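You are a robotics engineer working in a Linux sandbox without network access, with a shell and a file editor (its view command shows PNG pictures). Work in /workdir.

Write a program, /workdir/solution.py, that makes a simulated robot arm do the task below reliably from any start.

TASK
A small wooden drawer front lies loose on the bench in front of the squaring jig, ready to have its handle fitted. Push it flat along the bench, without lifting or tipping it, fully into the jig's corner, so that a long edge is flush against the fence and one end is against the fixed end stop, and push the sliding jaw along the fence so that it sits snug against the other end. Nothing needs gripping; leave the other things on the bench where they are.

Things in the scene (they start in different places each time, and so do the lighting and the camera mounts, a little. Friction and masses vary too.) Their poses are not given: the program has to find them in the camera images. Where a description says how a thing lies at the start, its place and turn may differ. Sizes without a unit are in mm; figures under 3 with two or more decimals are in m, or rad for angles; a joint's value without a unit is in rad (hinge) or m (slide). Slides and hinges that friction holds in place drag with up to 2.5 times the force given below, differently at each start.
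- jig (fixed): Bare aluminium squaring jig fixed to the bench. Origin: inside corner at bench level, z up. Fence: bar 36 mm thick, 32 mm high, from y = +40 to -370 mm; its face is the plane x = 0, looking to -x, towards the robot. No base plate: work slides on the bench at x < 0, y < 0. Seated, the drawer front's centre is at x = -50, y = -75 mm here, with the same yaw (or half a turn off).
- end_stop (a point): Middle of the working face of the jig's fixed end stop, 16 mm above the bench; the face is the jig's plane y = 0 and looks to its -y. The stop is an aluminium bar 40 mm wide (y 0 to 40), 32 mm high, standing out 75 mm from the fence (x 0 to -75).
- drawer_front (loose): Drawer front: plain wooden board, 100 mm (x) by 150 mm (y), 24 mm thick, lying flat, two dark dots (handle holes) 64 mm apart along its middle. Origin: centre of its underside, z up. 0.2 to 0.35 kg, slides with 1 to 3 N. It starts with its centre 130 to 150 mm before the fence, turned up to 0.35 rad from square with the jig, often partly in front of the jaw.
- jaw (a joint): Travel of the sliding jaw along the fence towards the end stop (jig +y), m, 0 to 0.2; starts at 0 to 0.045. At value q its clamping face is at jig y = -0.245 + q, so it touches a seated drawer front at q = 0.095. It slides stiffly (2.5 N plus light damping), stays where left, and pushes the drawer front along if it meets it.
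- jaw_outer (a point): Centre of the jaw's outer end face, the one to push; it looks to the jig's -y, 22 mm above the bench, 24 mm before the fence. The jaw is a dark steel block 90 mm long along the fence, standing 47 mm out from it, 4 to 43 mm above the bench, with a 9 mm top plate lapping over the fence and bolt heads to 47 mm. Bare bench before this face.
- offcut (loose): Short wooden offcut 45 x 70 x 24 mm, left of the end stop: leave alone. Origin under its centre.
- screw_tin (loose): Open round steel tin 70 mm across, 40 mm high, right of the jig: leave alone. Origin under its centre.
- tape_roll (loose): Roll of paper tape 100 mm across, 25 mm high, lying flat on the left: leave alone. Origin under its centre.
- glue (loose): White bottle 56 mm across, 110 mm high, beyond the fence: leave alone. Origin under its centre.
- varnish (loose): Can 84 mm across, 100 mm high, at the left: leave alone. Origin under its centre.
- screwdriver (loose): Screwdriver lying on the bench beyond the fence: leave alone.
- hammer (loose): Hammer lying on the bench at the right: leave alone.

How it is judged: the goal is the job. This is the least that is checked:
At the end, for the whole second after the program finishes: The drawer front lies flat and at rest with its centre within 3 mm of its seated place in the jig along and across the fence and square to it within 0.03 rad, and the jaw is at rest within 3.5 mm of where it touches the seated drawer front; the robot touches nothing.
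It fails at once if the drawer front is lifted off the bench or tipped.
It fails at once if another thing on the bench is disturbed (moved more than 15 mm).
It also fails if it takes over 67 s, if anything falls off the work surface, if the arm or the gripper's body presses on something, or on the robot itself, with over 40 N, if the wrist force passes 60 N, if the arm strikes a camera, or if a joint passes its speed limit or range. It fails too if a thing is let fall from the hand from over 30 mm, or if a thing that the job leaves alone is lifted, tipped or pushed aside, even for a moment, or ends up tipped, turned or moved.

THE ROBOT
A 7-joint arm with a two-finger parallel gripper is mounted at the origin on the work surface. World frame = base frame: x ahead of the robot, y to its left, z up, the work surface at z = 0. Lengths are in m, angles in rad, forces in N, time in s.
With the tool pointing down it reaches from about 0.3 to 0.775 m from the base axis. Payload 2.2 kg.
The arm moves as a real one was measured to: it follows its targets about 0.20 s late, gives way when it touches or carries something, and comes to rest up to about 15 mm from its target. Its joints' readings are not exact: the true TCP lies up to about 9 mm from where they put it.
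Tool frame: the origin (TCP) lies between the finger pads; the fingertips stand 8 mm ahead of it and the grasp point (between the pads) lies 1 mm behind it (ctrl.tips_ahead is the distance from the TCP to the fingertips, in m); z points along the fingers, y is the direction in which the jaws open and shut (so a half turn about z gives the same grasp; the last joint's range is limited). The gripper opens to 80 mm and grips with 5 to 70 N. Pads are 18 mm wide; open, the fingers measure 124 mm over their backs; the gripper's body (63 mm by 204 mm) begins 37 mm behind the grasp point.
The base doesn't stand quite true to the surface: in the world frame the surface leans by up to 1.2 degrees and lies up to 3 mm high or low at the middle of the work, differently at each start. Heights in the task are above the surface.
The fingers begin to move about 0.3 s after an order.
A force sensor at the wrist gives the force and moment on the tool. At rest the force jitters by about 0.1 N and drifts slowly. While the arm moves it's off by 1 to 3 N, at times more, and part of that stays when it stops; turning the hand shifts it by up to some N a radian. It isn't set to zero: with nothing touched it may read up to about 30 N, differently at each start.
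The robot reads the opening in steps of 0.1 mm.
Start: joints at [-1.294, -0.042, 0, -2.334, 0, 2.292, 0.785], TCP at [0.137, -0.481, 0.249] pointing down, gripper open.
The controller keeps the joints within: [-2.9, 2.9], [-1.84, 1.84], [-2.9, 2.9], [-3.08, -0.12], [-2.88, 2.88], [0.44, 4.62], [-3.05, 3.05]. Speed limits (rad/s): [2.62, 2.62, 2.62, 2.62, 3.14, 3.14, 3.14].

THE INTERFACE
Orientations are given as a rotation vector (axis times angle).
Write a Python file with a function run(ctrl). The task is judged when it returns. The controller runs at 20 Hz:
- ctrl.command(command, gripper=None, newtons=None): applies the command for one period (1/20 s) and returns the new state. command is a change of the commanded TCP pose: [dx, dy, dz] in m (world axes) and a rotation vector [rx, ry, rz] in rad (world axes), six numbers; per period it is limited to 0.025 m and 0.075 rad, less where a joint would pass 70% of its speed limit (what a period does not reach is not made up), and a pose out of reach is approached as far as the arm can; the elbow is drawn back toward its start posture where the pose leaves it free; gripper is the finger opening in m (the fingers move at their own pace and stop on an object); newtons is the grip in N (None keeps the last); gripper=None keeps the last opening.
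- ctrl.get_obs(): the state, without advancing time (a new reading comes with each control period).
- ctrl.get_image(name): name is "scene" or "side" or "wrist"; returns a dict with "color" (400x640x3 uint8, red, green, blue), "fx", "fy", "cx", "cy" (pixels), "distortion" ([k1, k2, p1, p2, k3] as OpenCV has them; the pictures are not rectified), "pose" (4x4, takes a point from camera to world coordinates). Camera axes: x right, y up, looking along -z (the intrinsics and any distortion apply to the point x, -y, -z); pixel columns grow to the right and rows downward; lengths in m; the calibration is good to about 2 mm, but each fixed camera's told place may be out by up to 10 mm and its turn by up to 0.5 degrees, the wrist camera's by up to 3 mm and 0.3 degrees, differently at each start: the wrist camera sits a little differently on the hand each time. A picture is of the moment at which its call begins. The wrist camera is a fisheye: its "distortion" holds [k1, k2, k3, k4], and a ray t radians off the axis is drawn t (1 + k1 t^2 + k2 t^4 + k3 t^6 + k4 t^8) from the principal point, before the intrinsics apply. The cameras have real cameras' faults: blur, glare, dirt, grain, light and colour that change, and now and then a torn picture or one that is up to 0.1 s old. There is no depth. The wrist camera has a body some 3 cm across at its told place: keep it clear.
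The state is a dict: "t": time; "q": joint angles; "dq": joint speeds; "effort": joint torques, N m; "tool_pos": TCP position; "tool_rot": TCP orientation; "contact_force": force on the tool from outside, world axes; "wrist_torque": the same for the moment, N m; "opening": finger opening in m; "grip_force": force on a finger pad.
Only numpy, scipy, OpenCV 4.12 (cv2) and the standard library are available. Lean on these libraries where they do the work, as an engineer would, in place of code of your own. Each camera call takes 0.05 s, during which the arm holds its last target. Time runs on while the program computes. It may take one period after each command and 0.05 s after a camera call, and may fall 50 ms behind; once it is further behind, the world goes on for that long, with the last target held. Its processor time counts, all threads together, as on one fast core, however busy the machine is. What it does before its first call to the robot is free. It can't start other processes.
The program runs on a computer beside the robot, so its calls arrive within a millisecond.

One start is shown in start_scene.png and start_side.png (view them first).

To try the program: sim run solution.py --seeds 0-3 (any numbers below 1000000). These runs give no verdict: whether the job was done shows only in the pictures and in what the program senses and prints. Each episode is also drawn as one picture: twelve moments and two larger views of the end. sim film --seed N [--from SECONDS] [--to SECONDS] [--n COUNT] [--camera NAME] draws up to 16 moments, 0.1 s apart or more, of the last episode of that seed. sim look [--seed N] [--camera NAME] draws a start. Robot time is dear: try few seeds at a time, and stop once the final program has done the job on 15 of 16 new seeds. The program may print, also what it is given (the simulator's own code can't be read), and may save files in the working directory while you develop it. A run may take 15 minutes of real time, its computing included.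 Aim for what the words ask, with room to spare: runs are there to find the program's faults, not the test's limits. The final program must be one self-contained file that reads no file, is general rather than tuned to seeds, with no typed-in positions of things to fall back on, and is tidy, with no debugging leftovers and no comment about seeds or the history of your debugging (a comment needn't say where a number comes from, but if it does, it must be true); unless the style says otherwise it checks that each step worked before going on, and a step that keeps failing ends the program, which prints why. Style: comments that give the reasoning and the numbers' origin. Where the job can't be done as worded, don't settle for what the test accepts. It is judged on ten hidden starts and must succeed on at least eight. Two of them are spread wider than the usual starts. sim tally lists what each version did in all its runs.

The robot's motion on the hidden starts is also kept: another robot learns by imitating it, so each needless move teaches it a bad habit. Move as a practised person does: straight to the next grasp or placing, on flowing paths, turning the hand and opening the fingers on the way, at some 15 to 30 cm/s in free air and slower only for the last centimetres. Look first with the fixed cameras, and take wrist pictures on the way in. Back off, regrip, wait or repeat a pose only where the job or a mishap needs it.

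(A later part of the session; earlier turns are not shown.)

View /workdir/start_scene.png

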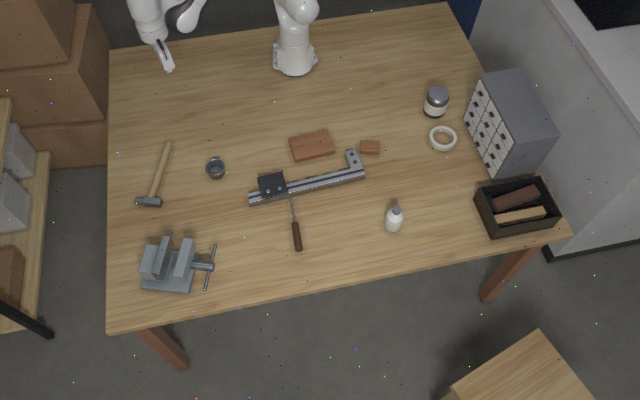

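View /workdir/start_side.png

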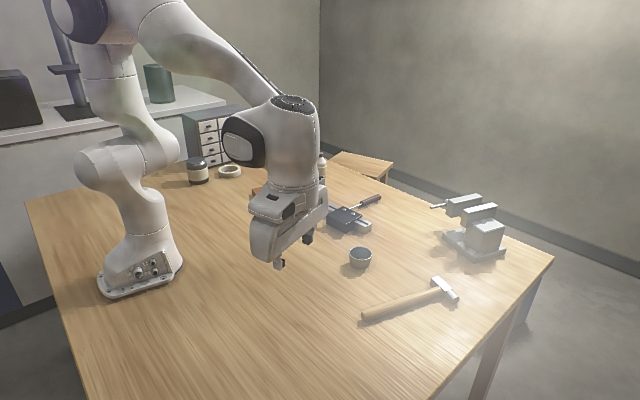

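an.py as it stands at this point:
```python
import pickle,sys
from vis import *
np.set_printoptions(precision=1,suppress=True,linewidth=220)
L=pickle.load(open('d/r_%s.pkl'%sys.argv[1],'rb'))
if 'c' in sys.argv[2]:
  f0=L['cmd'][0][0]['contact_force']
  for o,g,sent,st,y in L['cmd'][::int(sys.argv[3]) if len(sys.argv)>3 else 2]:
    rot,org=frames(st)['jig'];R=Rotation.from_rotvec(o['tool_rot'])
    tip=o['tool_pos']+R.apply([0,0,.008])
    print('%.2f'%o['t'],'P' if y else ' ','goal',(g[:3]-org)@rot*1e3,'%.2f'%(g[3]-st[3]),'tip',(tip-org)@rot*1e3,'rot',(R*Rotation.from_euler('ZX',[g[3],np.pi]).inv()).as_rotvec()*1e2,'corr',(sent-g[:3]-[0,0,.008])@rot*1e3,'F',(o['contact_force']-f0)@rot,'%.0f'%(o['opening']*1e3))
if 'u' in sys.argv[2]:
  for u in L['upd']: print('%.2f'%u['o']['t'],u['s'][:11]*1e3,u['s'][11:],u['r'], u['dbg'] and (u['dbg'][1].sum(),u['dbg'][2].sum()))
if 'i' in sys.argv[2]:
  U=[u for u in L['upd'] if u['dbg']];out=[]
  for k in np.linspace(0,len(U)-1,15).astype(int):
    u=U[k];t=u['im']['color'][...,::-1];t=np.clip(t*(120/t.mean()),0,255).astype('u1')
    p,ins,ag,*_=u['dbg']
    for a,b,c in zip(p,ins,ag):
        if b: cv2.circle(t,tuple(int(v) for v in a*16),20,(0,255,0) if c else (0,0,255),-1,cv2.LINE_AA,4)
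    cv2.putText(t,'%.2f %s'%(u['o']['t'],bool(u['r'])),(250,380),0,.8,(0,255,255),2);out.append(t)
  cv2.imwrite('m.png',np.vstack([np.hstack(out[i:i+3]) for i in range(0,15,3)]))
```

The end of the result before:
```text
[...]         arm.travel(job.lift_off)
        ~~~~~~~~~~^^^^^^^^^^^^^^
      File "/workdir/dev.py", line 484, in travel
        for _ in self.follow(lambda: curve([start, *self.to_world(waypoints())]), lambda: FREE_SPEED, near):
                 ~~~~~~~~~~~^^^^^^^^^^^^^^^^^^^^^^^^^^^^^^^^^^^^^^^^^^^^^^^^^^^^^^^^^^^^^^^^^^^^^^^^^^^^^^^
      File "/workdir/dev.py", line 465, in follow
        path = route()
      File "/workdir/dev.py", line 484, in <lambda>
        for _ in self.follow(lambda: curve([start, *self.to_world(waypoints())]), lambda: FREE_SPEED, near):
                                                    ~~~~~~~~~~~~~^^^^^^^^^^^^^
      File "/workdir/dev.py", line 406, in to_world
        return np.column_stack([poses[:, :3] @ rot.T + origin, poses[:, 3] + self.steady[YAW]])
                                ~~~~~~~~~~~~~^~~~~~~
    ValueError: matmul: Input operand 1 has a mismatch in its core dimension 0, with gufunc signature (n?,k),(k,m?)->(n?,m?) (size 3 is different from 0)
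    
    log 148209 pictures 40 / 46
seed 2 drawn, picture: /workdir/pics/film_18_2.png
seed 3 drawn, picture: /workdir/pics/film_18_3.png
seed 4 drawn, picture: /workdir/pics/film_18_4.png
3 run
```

```bash
cd /workdir; cat > fr.py <<'E'
import pickle,sys
from vis import *
out=[]
for a in sys.argv[1:]:
  k,t0,n=a.split(':');L=pickle.load(open('d/r_%s.pkl'%k,'rb'))
  for u in [u for u in L['upd'] if u['dbg'] and u['o']['t']>=float(t0)][:int(n)]:
    t=u['im']['color'][...,::-1];t=np.clip(t*(120/t.mean()),0,255).astype('u1')
    p,ins,ag,*_,st=u['dbg']
    for a,b,c in zip(p,ins,ag):
        if b: cv2.circle(t,tuple(int(v) for v in a*16),20,(0,255,0) if c else (0,0,255),-1,cv2.LINE_AA,4)
    cv2.putText(t,'%.2f %s %s'%(u['o']['t'],bool(u['r']),(st[6:11]*1e3).round(1).tolist()),(30,380),0,.65,(0,255,255),2);out.append(t)
while len(out)%3: out.append(out[0]*0)
cv2.imwrite('m.png',np.vstack([np.hstack(out[i:i+3]) for i in range(0,len(out),3)]))
E
python3 fr.py 143824:11.7:6 148209:6.6:3 146192:16.3:6; python3 an.py 146192 c 1 | awk '$1>11.0 && $1<12.5 || $1>13.9 && $1<17'
```

View /workdir/m.png

```text
11.05 P goal [-103.2  -72.2   13. ] -0.00 tip [-110.6  -71.7   12.8] rot [ 0.3 -0.  -0.4] corr [ 4.7  1.5 -2.8] F [-1.   0.5  1.4] 68
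11.10 P goal [-101.8  -72.1   13. ] -0.00 tip [-108.8  -71.7   12.8] rot [ 0.3 -0.1 -0.4] corr [ 4.5  1.4 -2.8] F [-1.7  0.2  1. ] 68
11.15 P goal [-100.4  -72.1   13. ] -0.00 tip [-107.4  -71.8   12.8] rot [ 0.3 -0.1 -0.4] corr [ 4.4  1.4 -2.8] F [-1.2  0.7  0.3] 68
11.20 P goal [-99.1 -72.1  13. ] -0.00 tip [-106.1  -71.8   12.7] rot [ 0.3 -0.2 -0.4] corr [ 4.4  1.4 -2.7] F [-1.1  0.5  1.3] 68
11.25 P goal [-97.8 -72.1  13. ] -0.00 tip [-105.6  -71.7   12.7] rot [ 0.3  0.  -0.4] corr [ 4.3  1.3 -2.7] F [-4.2 -0.2  3.2] 68
11.30 P goal [-96.5 -72.1  13. ] -0.00 tip [-105.6  -71.7   12.8] rot [ 0.2  0.3 -0.4] corr [ 4.3  1.3 -2.6] F [-3.7  0.3  1.3] 68
11.35 P goal [-95.3 -72.1  13. ] -0.00 tip [-105.5  -71.7   12.7] rot [ 0.2  0.6 -0.5] corr [ 4.3  1.2 -2.6] F [-4.8 -0.3  2.6] 68
11.40 P goal [-94.  -72.1  13. ] -0.00 tip [-105.5  -71.7   12.8] rot [ 0.2  0.8 -0.5] corr [ 4.3  1.2 -2.6] F [-5.1 -0.4  2.4] 68
11.45 P goal [-92.7 -72.1  13. ] -0.00 tip [-105.5  -71.8   12.8] rot [ 0.2  1.  -0.5] corr [ 4.3  1.2 -2.6] F [-6.  -0.5  2.8] 68
11.50   goal [-107.9  -71.8   12.8] -0.00 tip [-105.5  -71.8   12.8] rot [ 0.1  1.1 -0.5] corr [-1.4  4.9  8.9] F [-6.7 -0.6  2.9] 68
11.55   goal [-111.5  -71.8   12.8] -0.00 tip [-105.5  -71.7   12.8] rot [ 0.1  1.1 -0.4] corr [-7.3  3.   5.5] F [-6.4 -1.5  2.8] 68
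11.60   goal [-114.4  -71.8   12.8] -0.00 tip [-105.7  -71.6   12.7] rot [ 0.2  0.9 -0.4] corr [-4.9  2.2  3.2] F [-2.7 -1.6  2.3] 68
11.65   goal [-116.3  -71.8   12.8] -0.00 tip [-106.   -71.5   12.4] rot [ 0.4  0.1 -0.4] corr [-4.8  2.2  3.1] F [ 0.3 -0.1  0.5] 68
11.70   goal [-117.6  -71.8   12.8] -0.00 tip [-107.2  -71.1   11.6] rot [ 0.7 -0.5 -0.3] corr [-5.8  2.   3.1] F [0.1 0.6 0.4] 68
11.75   goal [-118.4  -71.8   12.8] -0.00 tip [-109.1  -71.    10.1] rot [ 0.8 -0.8 -0.1] corr [-7.   1.5  2.9] F [0.5 0.8 0.6] 68
11.80   goal [-118.8  -71.8   12.8] -0.00 tip [-111.6  -71.     8.6] rot [ 0.7 -0.7  0.1] corr [-7.5  1.1  3.1] F [-0.7  0.3  0.8] 68
11.90   goal [-119.5  -71.9   15.5] 0.00 tip [-116.3  -71.2    7. ] rot [ 0.5 -0.   0.6] corr [-7.5  1.1 13.6] F [-0.7  0.1 -0.1] 68
11.95   goal [-119.7  -72.    17.5] 0.00 tip [-117.3  -71.2    8.1] rot [ 0.4 -0.   0.9] corr [-6.4  0.9 18.1] F [-0.2  0.2  0.3] 68
12.00   goal [-119.8  -72.    20.3] 0.00 tip [-117.3  -70.9   10.6] rot [ 0.5 -0.2  1. ] corr [-6.   0.8 23.4] F [-0.3 -0.   0.1] 68
12.05   goal [-119.9  -72.1   24.1] 0.00 tip [-117.   -70.5   14.1] rot [ 0.5 -0.4  1.1] corr [-6.1  0.3 27.8] F [-0.2  0.2 -0.6] 68
12.10   goal [-119.8  -72.3   28.9] 0.00 tip [-116.3  -70.1   18.9] rot [ 0.6 -0.5  1.2] corr [-6.4 -0.9 31.7] F [-0.4  0.7 -1.2] 68
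12.20   goal [-118.9  -74.8   44.6] 0.00 tip [-115.1  -69.1   31.9] rot [ 0.6 -0.4  1.3] corr [-5.9 -6.4 38.7] F [ 0.7 -0.3 -0.9] 62
12.25   goal [-118.2  -77.    52.2] 0.00 tip [-114.5  -69.5   40.9] rot [ 0.5 -0.1  1.4] corr [ -7.8 -14.   33.9] F [ 1.1  0.2 -1.6] 57
12.30   goal [-116.7  -80.9   59.9] 0.00 tip [-113.4  -70.7   51.5] rot [ 0.3 -0.1  1.5] corr [ -6.6 -20.7  33.4] F [0.7 0.8 0.7] 52
12.35   goal [-114.6  -86.7   67.2] 0.00 tip [-112.6  -73.3   61.6] rot [0.1 0.1 1.2] corr [ -7.9 -25.3  26.6] F [-0.2  2.1  1.4] 47
12.40   goal [-111.8  -94.3   73.8] 0.00 tip [-112.   -78.1   70.8] rot [0.  0.2 0.7] corr [ -8.7 -27.9  19.4] F [-0.5  3.1  1.9] 42
13.95 P goal [ -26.9 -332.9   29.1] 0.00 tip [ -26.6 -331.    28.7] rot [-0.7 -0.2  0.4] corr [3.5 3.7 1.6] F [-0.3  0.7 -0.5] 3
14.00 P goal [ -26.9 -332.2   28.3] 0.00 tip [ -26.4 -331.3   27.8] rot [-0.7 -0.1  0.4] corr [1.6 7.3 1.9] F [-0.4  0.1 -0.5] 3
14.05 P goal [ -26.9 -330.7   27.8] 0.00 tip [ -26.3 -331.5   27.7] rot [-0.7 -0.2  0.3] corr [ 0.3 10.1  2.7] F [-0.1  0.1  0.2] 3
14.10 P goal [ -26.9 -328.6   27.5] 0.00 tip [ -26.1 -331.1   27.7] rot [-0.6 -0.2  0.3] corr [-0.5 10.9  3.5] F [ 0.2 -0.3  0.1] 3
14.15 P goal [ -26.9 -325.9   27.3] 0.00 tip [ -26.1 -329.6   27.7] rot [-0.5 -0.2  0.3] corr [-0.9 11.1  4.1] F [ 0.6 -0.2  0.5] 3
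14.20 P goal [ -26.9 -322.9   27.2] 0.00 tip [ -26.  -327.2   27.6] rot [-0.3 -0.2  0.2] corr [-1.2 11.1  4.5] F [-0.3 -0.3  0.4] 3
14.25 P goal [ -26.9 -319.7   27.2] 0.00 tip [ -25.9 -324.4   27.5] rot [-0.  -0.3  0.1] corr [-1.4 11.   4.8] F [-0.4 -1.7 -0.5] 3
14.30 P goal [ -26.9 -316.3   27.2] 0.00 tip [ -25.8 -323.1   27.4] rot [ 0.  -0.3 -0.2] corr [-1.5 11.   4.9] F [-2.2 -4.3  1.2] 3
14.35 P goal [ -26.9 -312.9   27.1] 0.00 tip [ -25.8 -322.9   27.4] rot [ 0.  -0.3 -0.4] corr [-1.7 11.   4.9] F [-3.3 -4.8  1.4] 3
14.40 P goal [ -26.9 -309.5   27.1] 0.00 tip [ -25.8 -322.8   27.4] rot [ 0.  -0.2 -0.6] corr [-1.8 10.9  4.9] F [-3.4 -5.8  1.8] 3
14.45 P goal [ -26.9 -306.    27.1] 0.00 tip [ -25.9 -322.3   27.4] rot [ 0.  -0.2 -0.8] corr [-1.9 10.9  5. ] F [-3.7 -5.9  2.7] 3
14.50 P goal [ -26.9 -302.5   27.1] 0.00 tip [ -25.9 -321.1   27.3] rot [ 0.  -0.2 -0.9] corr [-2.  10.9  4.9] F [-4.1 -6.4  3.6] 3
14.55 P goal [ -26.9 -299.1   27.1] 0.00 tip [ -25.9 -319.2   27.3] rot [ 0.1 -0.1 -0.9] corr [-2.  10.9  4.9] F [-5.1 -6.2  3.4] 3
14.60 P goal [ -26.9 -295.6   27.1] 0.00 tip [ -25.9 -316.5   27.3] rot [ 0.1 -0.1 -0.8] corr [-2.1 10.9  4.9] F [-4.9 -5.8  4.4] 3
14.65 P goal [ -26.9 -292.1   27.1] 0.00 tip [ -25.9 -313.2   27.3] rot [ 0.1 -0.  -0.8] corr [-2.1 10.9  4.8] F [-5.  -5.5  4.6] 3
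14.70 P goal [ -26.9 -288.6   27.1] 0.00 tip [ -25.9 -309.4   27.3] rot [ 0.2  0.  -0.7] corr [-2.2 10.9  4.8] F [-4.5 -6.   4.7] 3
14.75 P goal [ -26.9 -285.1   27.1] 0.00 tip [ -25.9 -305.3   27.3] rot [ 0.3  0.1 -0.6] corr [-2.2 10.9  4.7] F [-4.7 -6.   4.9] 3
14.80 P goal [ -26.9 -281.6   27.2] 0.00 tip [ -25.9 -301.2   27.3] rot [ 0.3  0.1 -0.5] corr [-2.2 11.   4.7] F [-5.6 -6.1  4.4] 3
14.85 P goal [ -26.9 -278.1   27.2] 0.00 tip [ -25.9 -297.    27.3] rot [ 0.4  0.1 -0.5] corr [-2.2 11.   4.6] F [-5.  -5.5  3.6] 3
14.90 P goal [ -26.9 -274.6   27.2] 0.00 tip [ -25.9 -293.    27.3] rot [ 0.5  0.1 -0.5] corr [-2.2 11.   4.6] F [-4.9 -5.9  4.5] 3
14.95 P goal [ -26.9 -271.1   27.2] 0.00 tip [ -25.9 -289.1   27.3] rot [ 0.5  0.1 -0.5] corr [-2.1 11.   4.5] F [-5.8 -6.6  4.5] 3
15.00 P goal [ -26.9 -267.6   27.2] 0.00 tip [ -25.9 -285.3   27.3] rot [ 0.5  0.1 -0.5] corr [-2.1 11.   4.5] F [-5.5 -6.1  4.5] 3
15.05 P goal [ -26.9 -264.1   27.2] 0.00 tip [ -26.  -281.6   27.3] rot [ 0.6  0.1 -0.5] corr [-2.1 11.   4.4] F [-4.4 -5.9  4.3] 3
15.10 P goal [ -26.9 -260.6   27.2] 0.00 tip [ -26.  -277.9   27.3] rot [ 0.6  0.1 -0.6] corr [-2.1 11.   4.4] F [-5.  -4.9  4. ] 3
15.15 P goal [ -26.9 -257.1   27.2] 0.00 tip [ -26.1 -274.3   27.3] rot [ 0.6  0.1 -0.6] corr [-2.  11.   4.3] F [-2.2 -5.4  3.5] 3
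15.20 P goal [ -26.9 -253.6   27.2] 0.00 tip [ -26.2 -270.8   27.3] rot [ 0.7  0.1 -0.7] corr [-2.  10.5  4.3] F [-0.3 -4.6  2.1] 3
15.25 P goal [ -26.9 -250.5   27.2] 0.00 tip [ -26.3 -267.3   27.3] rot [ 0.7  0.1 -0.8] corr [-1.9  9.2  4.2] F [-0.9 -5.2  1.3] 3
15.30 P goal [ -26.9 -247.8   27.2] 0.00 tip [ -26.3 -263.9   27.4] rot [ 0.7  0.  -0.8] corr [-2.   7.5  4.2] F [ 0.5 -5.4  1.2] 3
15.35 P goal [ -26.9 -245.5   27.2] 0.00 tip [ -26.3 -260.7   27.4] rot [ 0.7  0.  -0.9] corr [-2.1  7.   4.1] F [ 1.2 -5.   0.3] 3
15.40 P goal [ -26.9 -243.7   27.2] 0.00 tip [ -26.4 -258.    27.5] rot [ 0.7  0.  -0.9] corr [-2.2  6.8  4. ] F [ 2.4 -5.4 -0.6] 3
15.45 P goal [ -26.9 -242.1   27.2] 0.00 tip [ -26.4 -255.8   27.5] rot [ 0.6 -0.  -0.9] corr [-2.3  6.7  3.9] F [ 3.  -5.5 -1.4] 3
15.50 P goal [ -26.9 -240.6   27.2] 0.00 tip [ -26.4 -255.3   27.5] rot [ 0.4 -0.  -0.8] corr [-2.4  6.7  3.8] F [ 2.1 -5.2 -1. ] 3
15.55 P goal [ -26.9 -239.2   27.2] 0.00 tip [ -26.3 -255.3   27.5] rot [ 0.3 -0.  -0.8] corr [-2.5  6.7  3.8] F [ 2.6 -7.3 -1.2] 3
15.60 P goal [ -26.9 -237.9   27.2] 0.00 tip [ -26.3 -255.3   27.6] rot [ 0.2 -0.  -0.8] corr [-2.5  6.7  3.7] F [ 2.4 -7.9 -1. ] 3
15.65 P goal [ -26.9 -236.6   27.2] 0.00 tip [ -26.3 -255.2   27.6] rot [ 0.1  0.  -0.7] corr [-2.6  6.7  3.7] F [ 2.6 -8.2 -1.1] 3
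15.70 P goal [ -26.9 -235.3   27.2] 0.00 tip [ -26.3 -255.2   27.6] rot [ 0.1  0.  -0.7] corr [-2.7  6.6  3.6] F [ 2.7 -8.8 -0.9] 3
15.75 P goal [ -26.9 -234.1   27.2] 0.00 tip [ -26.3 -255.2   27.6] rot [-0.   0.  -0.6] corr [-2.8  6.6  3.6] F [ 2.4 -9.3 -1. ] 3
15.80 P goal [ -26.9 -232.8   27.2] 0.00 tip [ -26.3 -255.1   27.6] rot [-0.1  0.  -0.6] corr [-2.8  6.6  3.5] F [ 2.5 -9.7 -0.7] 3
15.85 P goal [ -26.9 -231.5   27.2] 0.00 tip [ -26.3 -255.1   27.6] rot [-0.1  0.  -0.6] corr [-2.9  6.6  3.5] F [  2.2 -10.4  -0.7] 3
15.90 P goal [ -26.9 -230.3   27.2] 0.00 tip [ -26.3 -255.1   27.6] rot [-0.2  0.  -0.6] corr [-3.   6.6  3.4] F [  2.4 -10.6  -0.7] 3
15.95 P goal [ -26.9 -229.    27.2] 0.00 tip [ -26.3 -255.    27.6] rot [-0.3  0.  -0.5] corr [-3.   6.6  3.4] F [  2.2 -11.4  -0.5] 3
16.00 P goal [ -26.9 -227.8   27.2] 0.00 tip [ -26.3 -255.    27.6] rot [-0.3  0.  -0.5] corr [-3.1  6.6  3.4] F [  1.8 -12.   -0.4] 3
16.05   goal [ -26.3 -257.5   27.6] 0.00 tip [ -26.3 -255.    27.6] rot [-0.4  0.  -0.5] corr [-3.5 12.3  3.5] F [  1.8 -12.4   0.1] 3
16.10   goal [ -26.3 -261.    27.6] 0.00 tip [ -26.3 -255.1   27.6] rot [-0.4  0.  -0.5] corr [-4.  -5.3  3.7] F [  1.6 -11.    0.2] 3
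16.15   goal [ -26.3 -263.9   27.6] 0.00 tip [ -26.2 -255.9   27.6] rot [-0.4  0.  -0.5] corr [-3.9 -1.8  3.5] F [ 0.6 -1.1  0.2] 3
16.20   goal [ -26.3 -265.9   27.6] 0.00 tip [ -26.2 -256.7   27.6] rot [-0.2  0.   0.2] corr [-3.7 -2.3  3.5] F [-0.1  0.8 -0.1] 3
16.25   goal [ -26.3 -267.1   27.6] 0.00 tip [ -26.1 -258.5   27.5] rot [0.1 0.  0.9] corr [-3.5 -3.6  3.5] F [0.1 0.7 0.5] 3
16.30   goal [ -26.3 -267.9   27.6] 0.00 tip [ -26.  -261.2   27.5] rot [0.4 0.  1.3] corr [-3.4 -4.   3.6] F [0.4 1.3 0.5] 3
16.40   goal [ -26.2 -268.2   29.9] 0.00 tip [ -25.5 -267.6   27.8] rot [ 0.5 -0.   1. ] corr [-3.5 -3.5 14. ] F [ 0.9 -0.5 -0.2] 3
16.45   goal [ -26.1 -268.1   31.8] 0.00 tip [ -25.  -270.1   28.6] rot [ 0.5 -0.1  0.6] corr [-4.9 -0.6 16.6] F [-0.2 -0.2 -0.9] 3
16.50   goal [ -26.1 -267.9   34.4] 0.00 tip [ -24.2 -271.6   30.1] rot [ 0.5 -0.3  0.3] corr [-5.6  1.1 21.1] F [ 0.2 -0.9 -0.4] 3
16.55   goal [ -26.1 -267.7   38. ] 0.00 tip [ -23.3 -271.9   32.2] rot [ 0.5 -0.5  0.2] corr [-6.6  3.1 25.3] F [ 0.2 -1.  -0.7] 3
16.60   goal [ -26.3 -267.3   42.7] 0.00 tip [ -22.6 -271.2   35.3] rot [ 0.6 -0.6  0.3] corr [-7.9  5.4 29.6] F [-0.3 -0.6 -0.5] 3
16.70   goal [ -28.3 -263.3   58. ] 0.00 tip [ -21.6 -267.5   45.2] rot [ 0.9 -0.5  0.6] corr [-11.   10.2  36.2] F [-1.2 -0.5 -1.2] 3
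16.75   goal [ -29.5 -260.4   65.2] 0.00 tip [ -21.6 -264.6   53.2] rot [ 1.  -0.2  0.7] corr [-16.8  12.2  32.2] F [-1.2 -1.1 -0. ] 3
16.80   goal [ -31.3 -256.6   72.3] 0.00 tip [ -21.7 -260.7   62.9] rot [ 1.1 -0.1  0.6] corr [-19.4  14.2  31.6] F [-0.7 -0.7 -0.4] 3
16.85   goal [ -33.4 -251.8   79. ] 0.00 tip [ -22.9 -256.4   72.6] rot [1.2 0.  0.6] corr [-22.4  14.4  26.6] F [ 1.1 -0.8  0.7] 3
16.90   goal [ -35.8 -246.3   85. ] 0.00 tip [ -25.4 -251.5   81.4] rot [1.1 0.2 0.5] corr [-24.4  13.8  20.8] F [-0.  -1.1  4.3] 3
```

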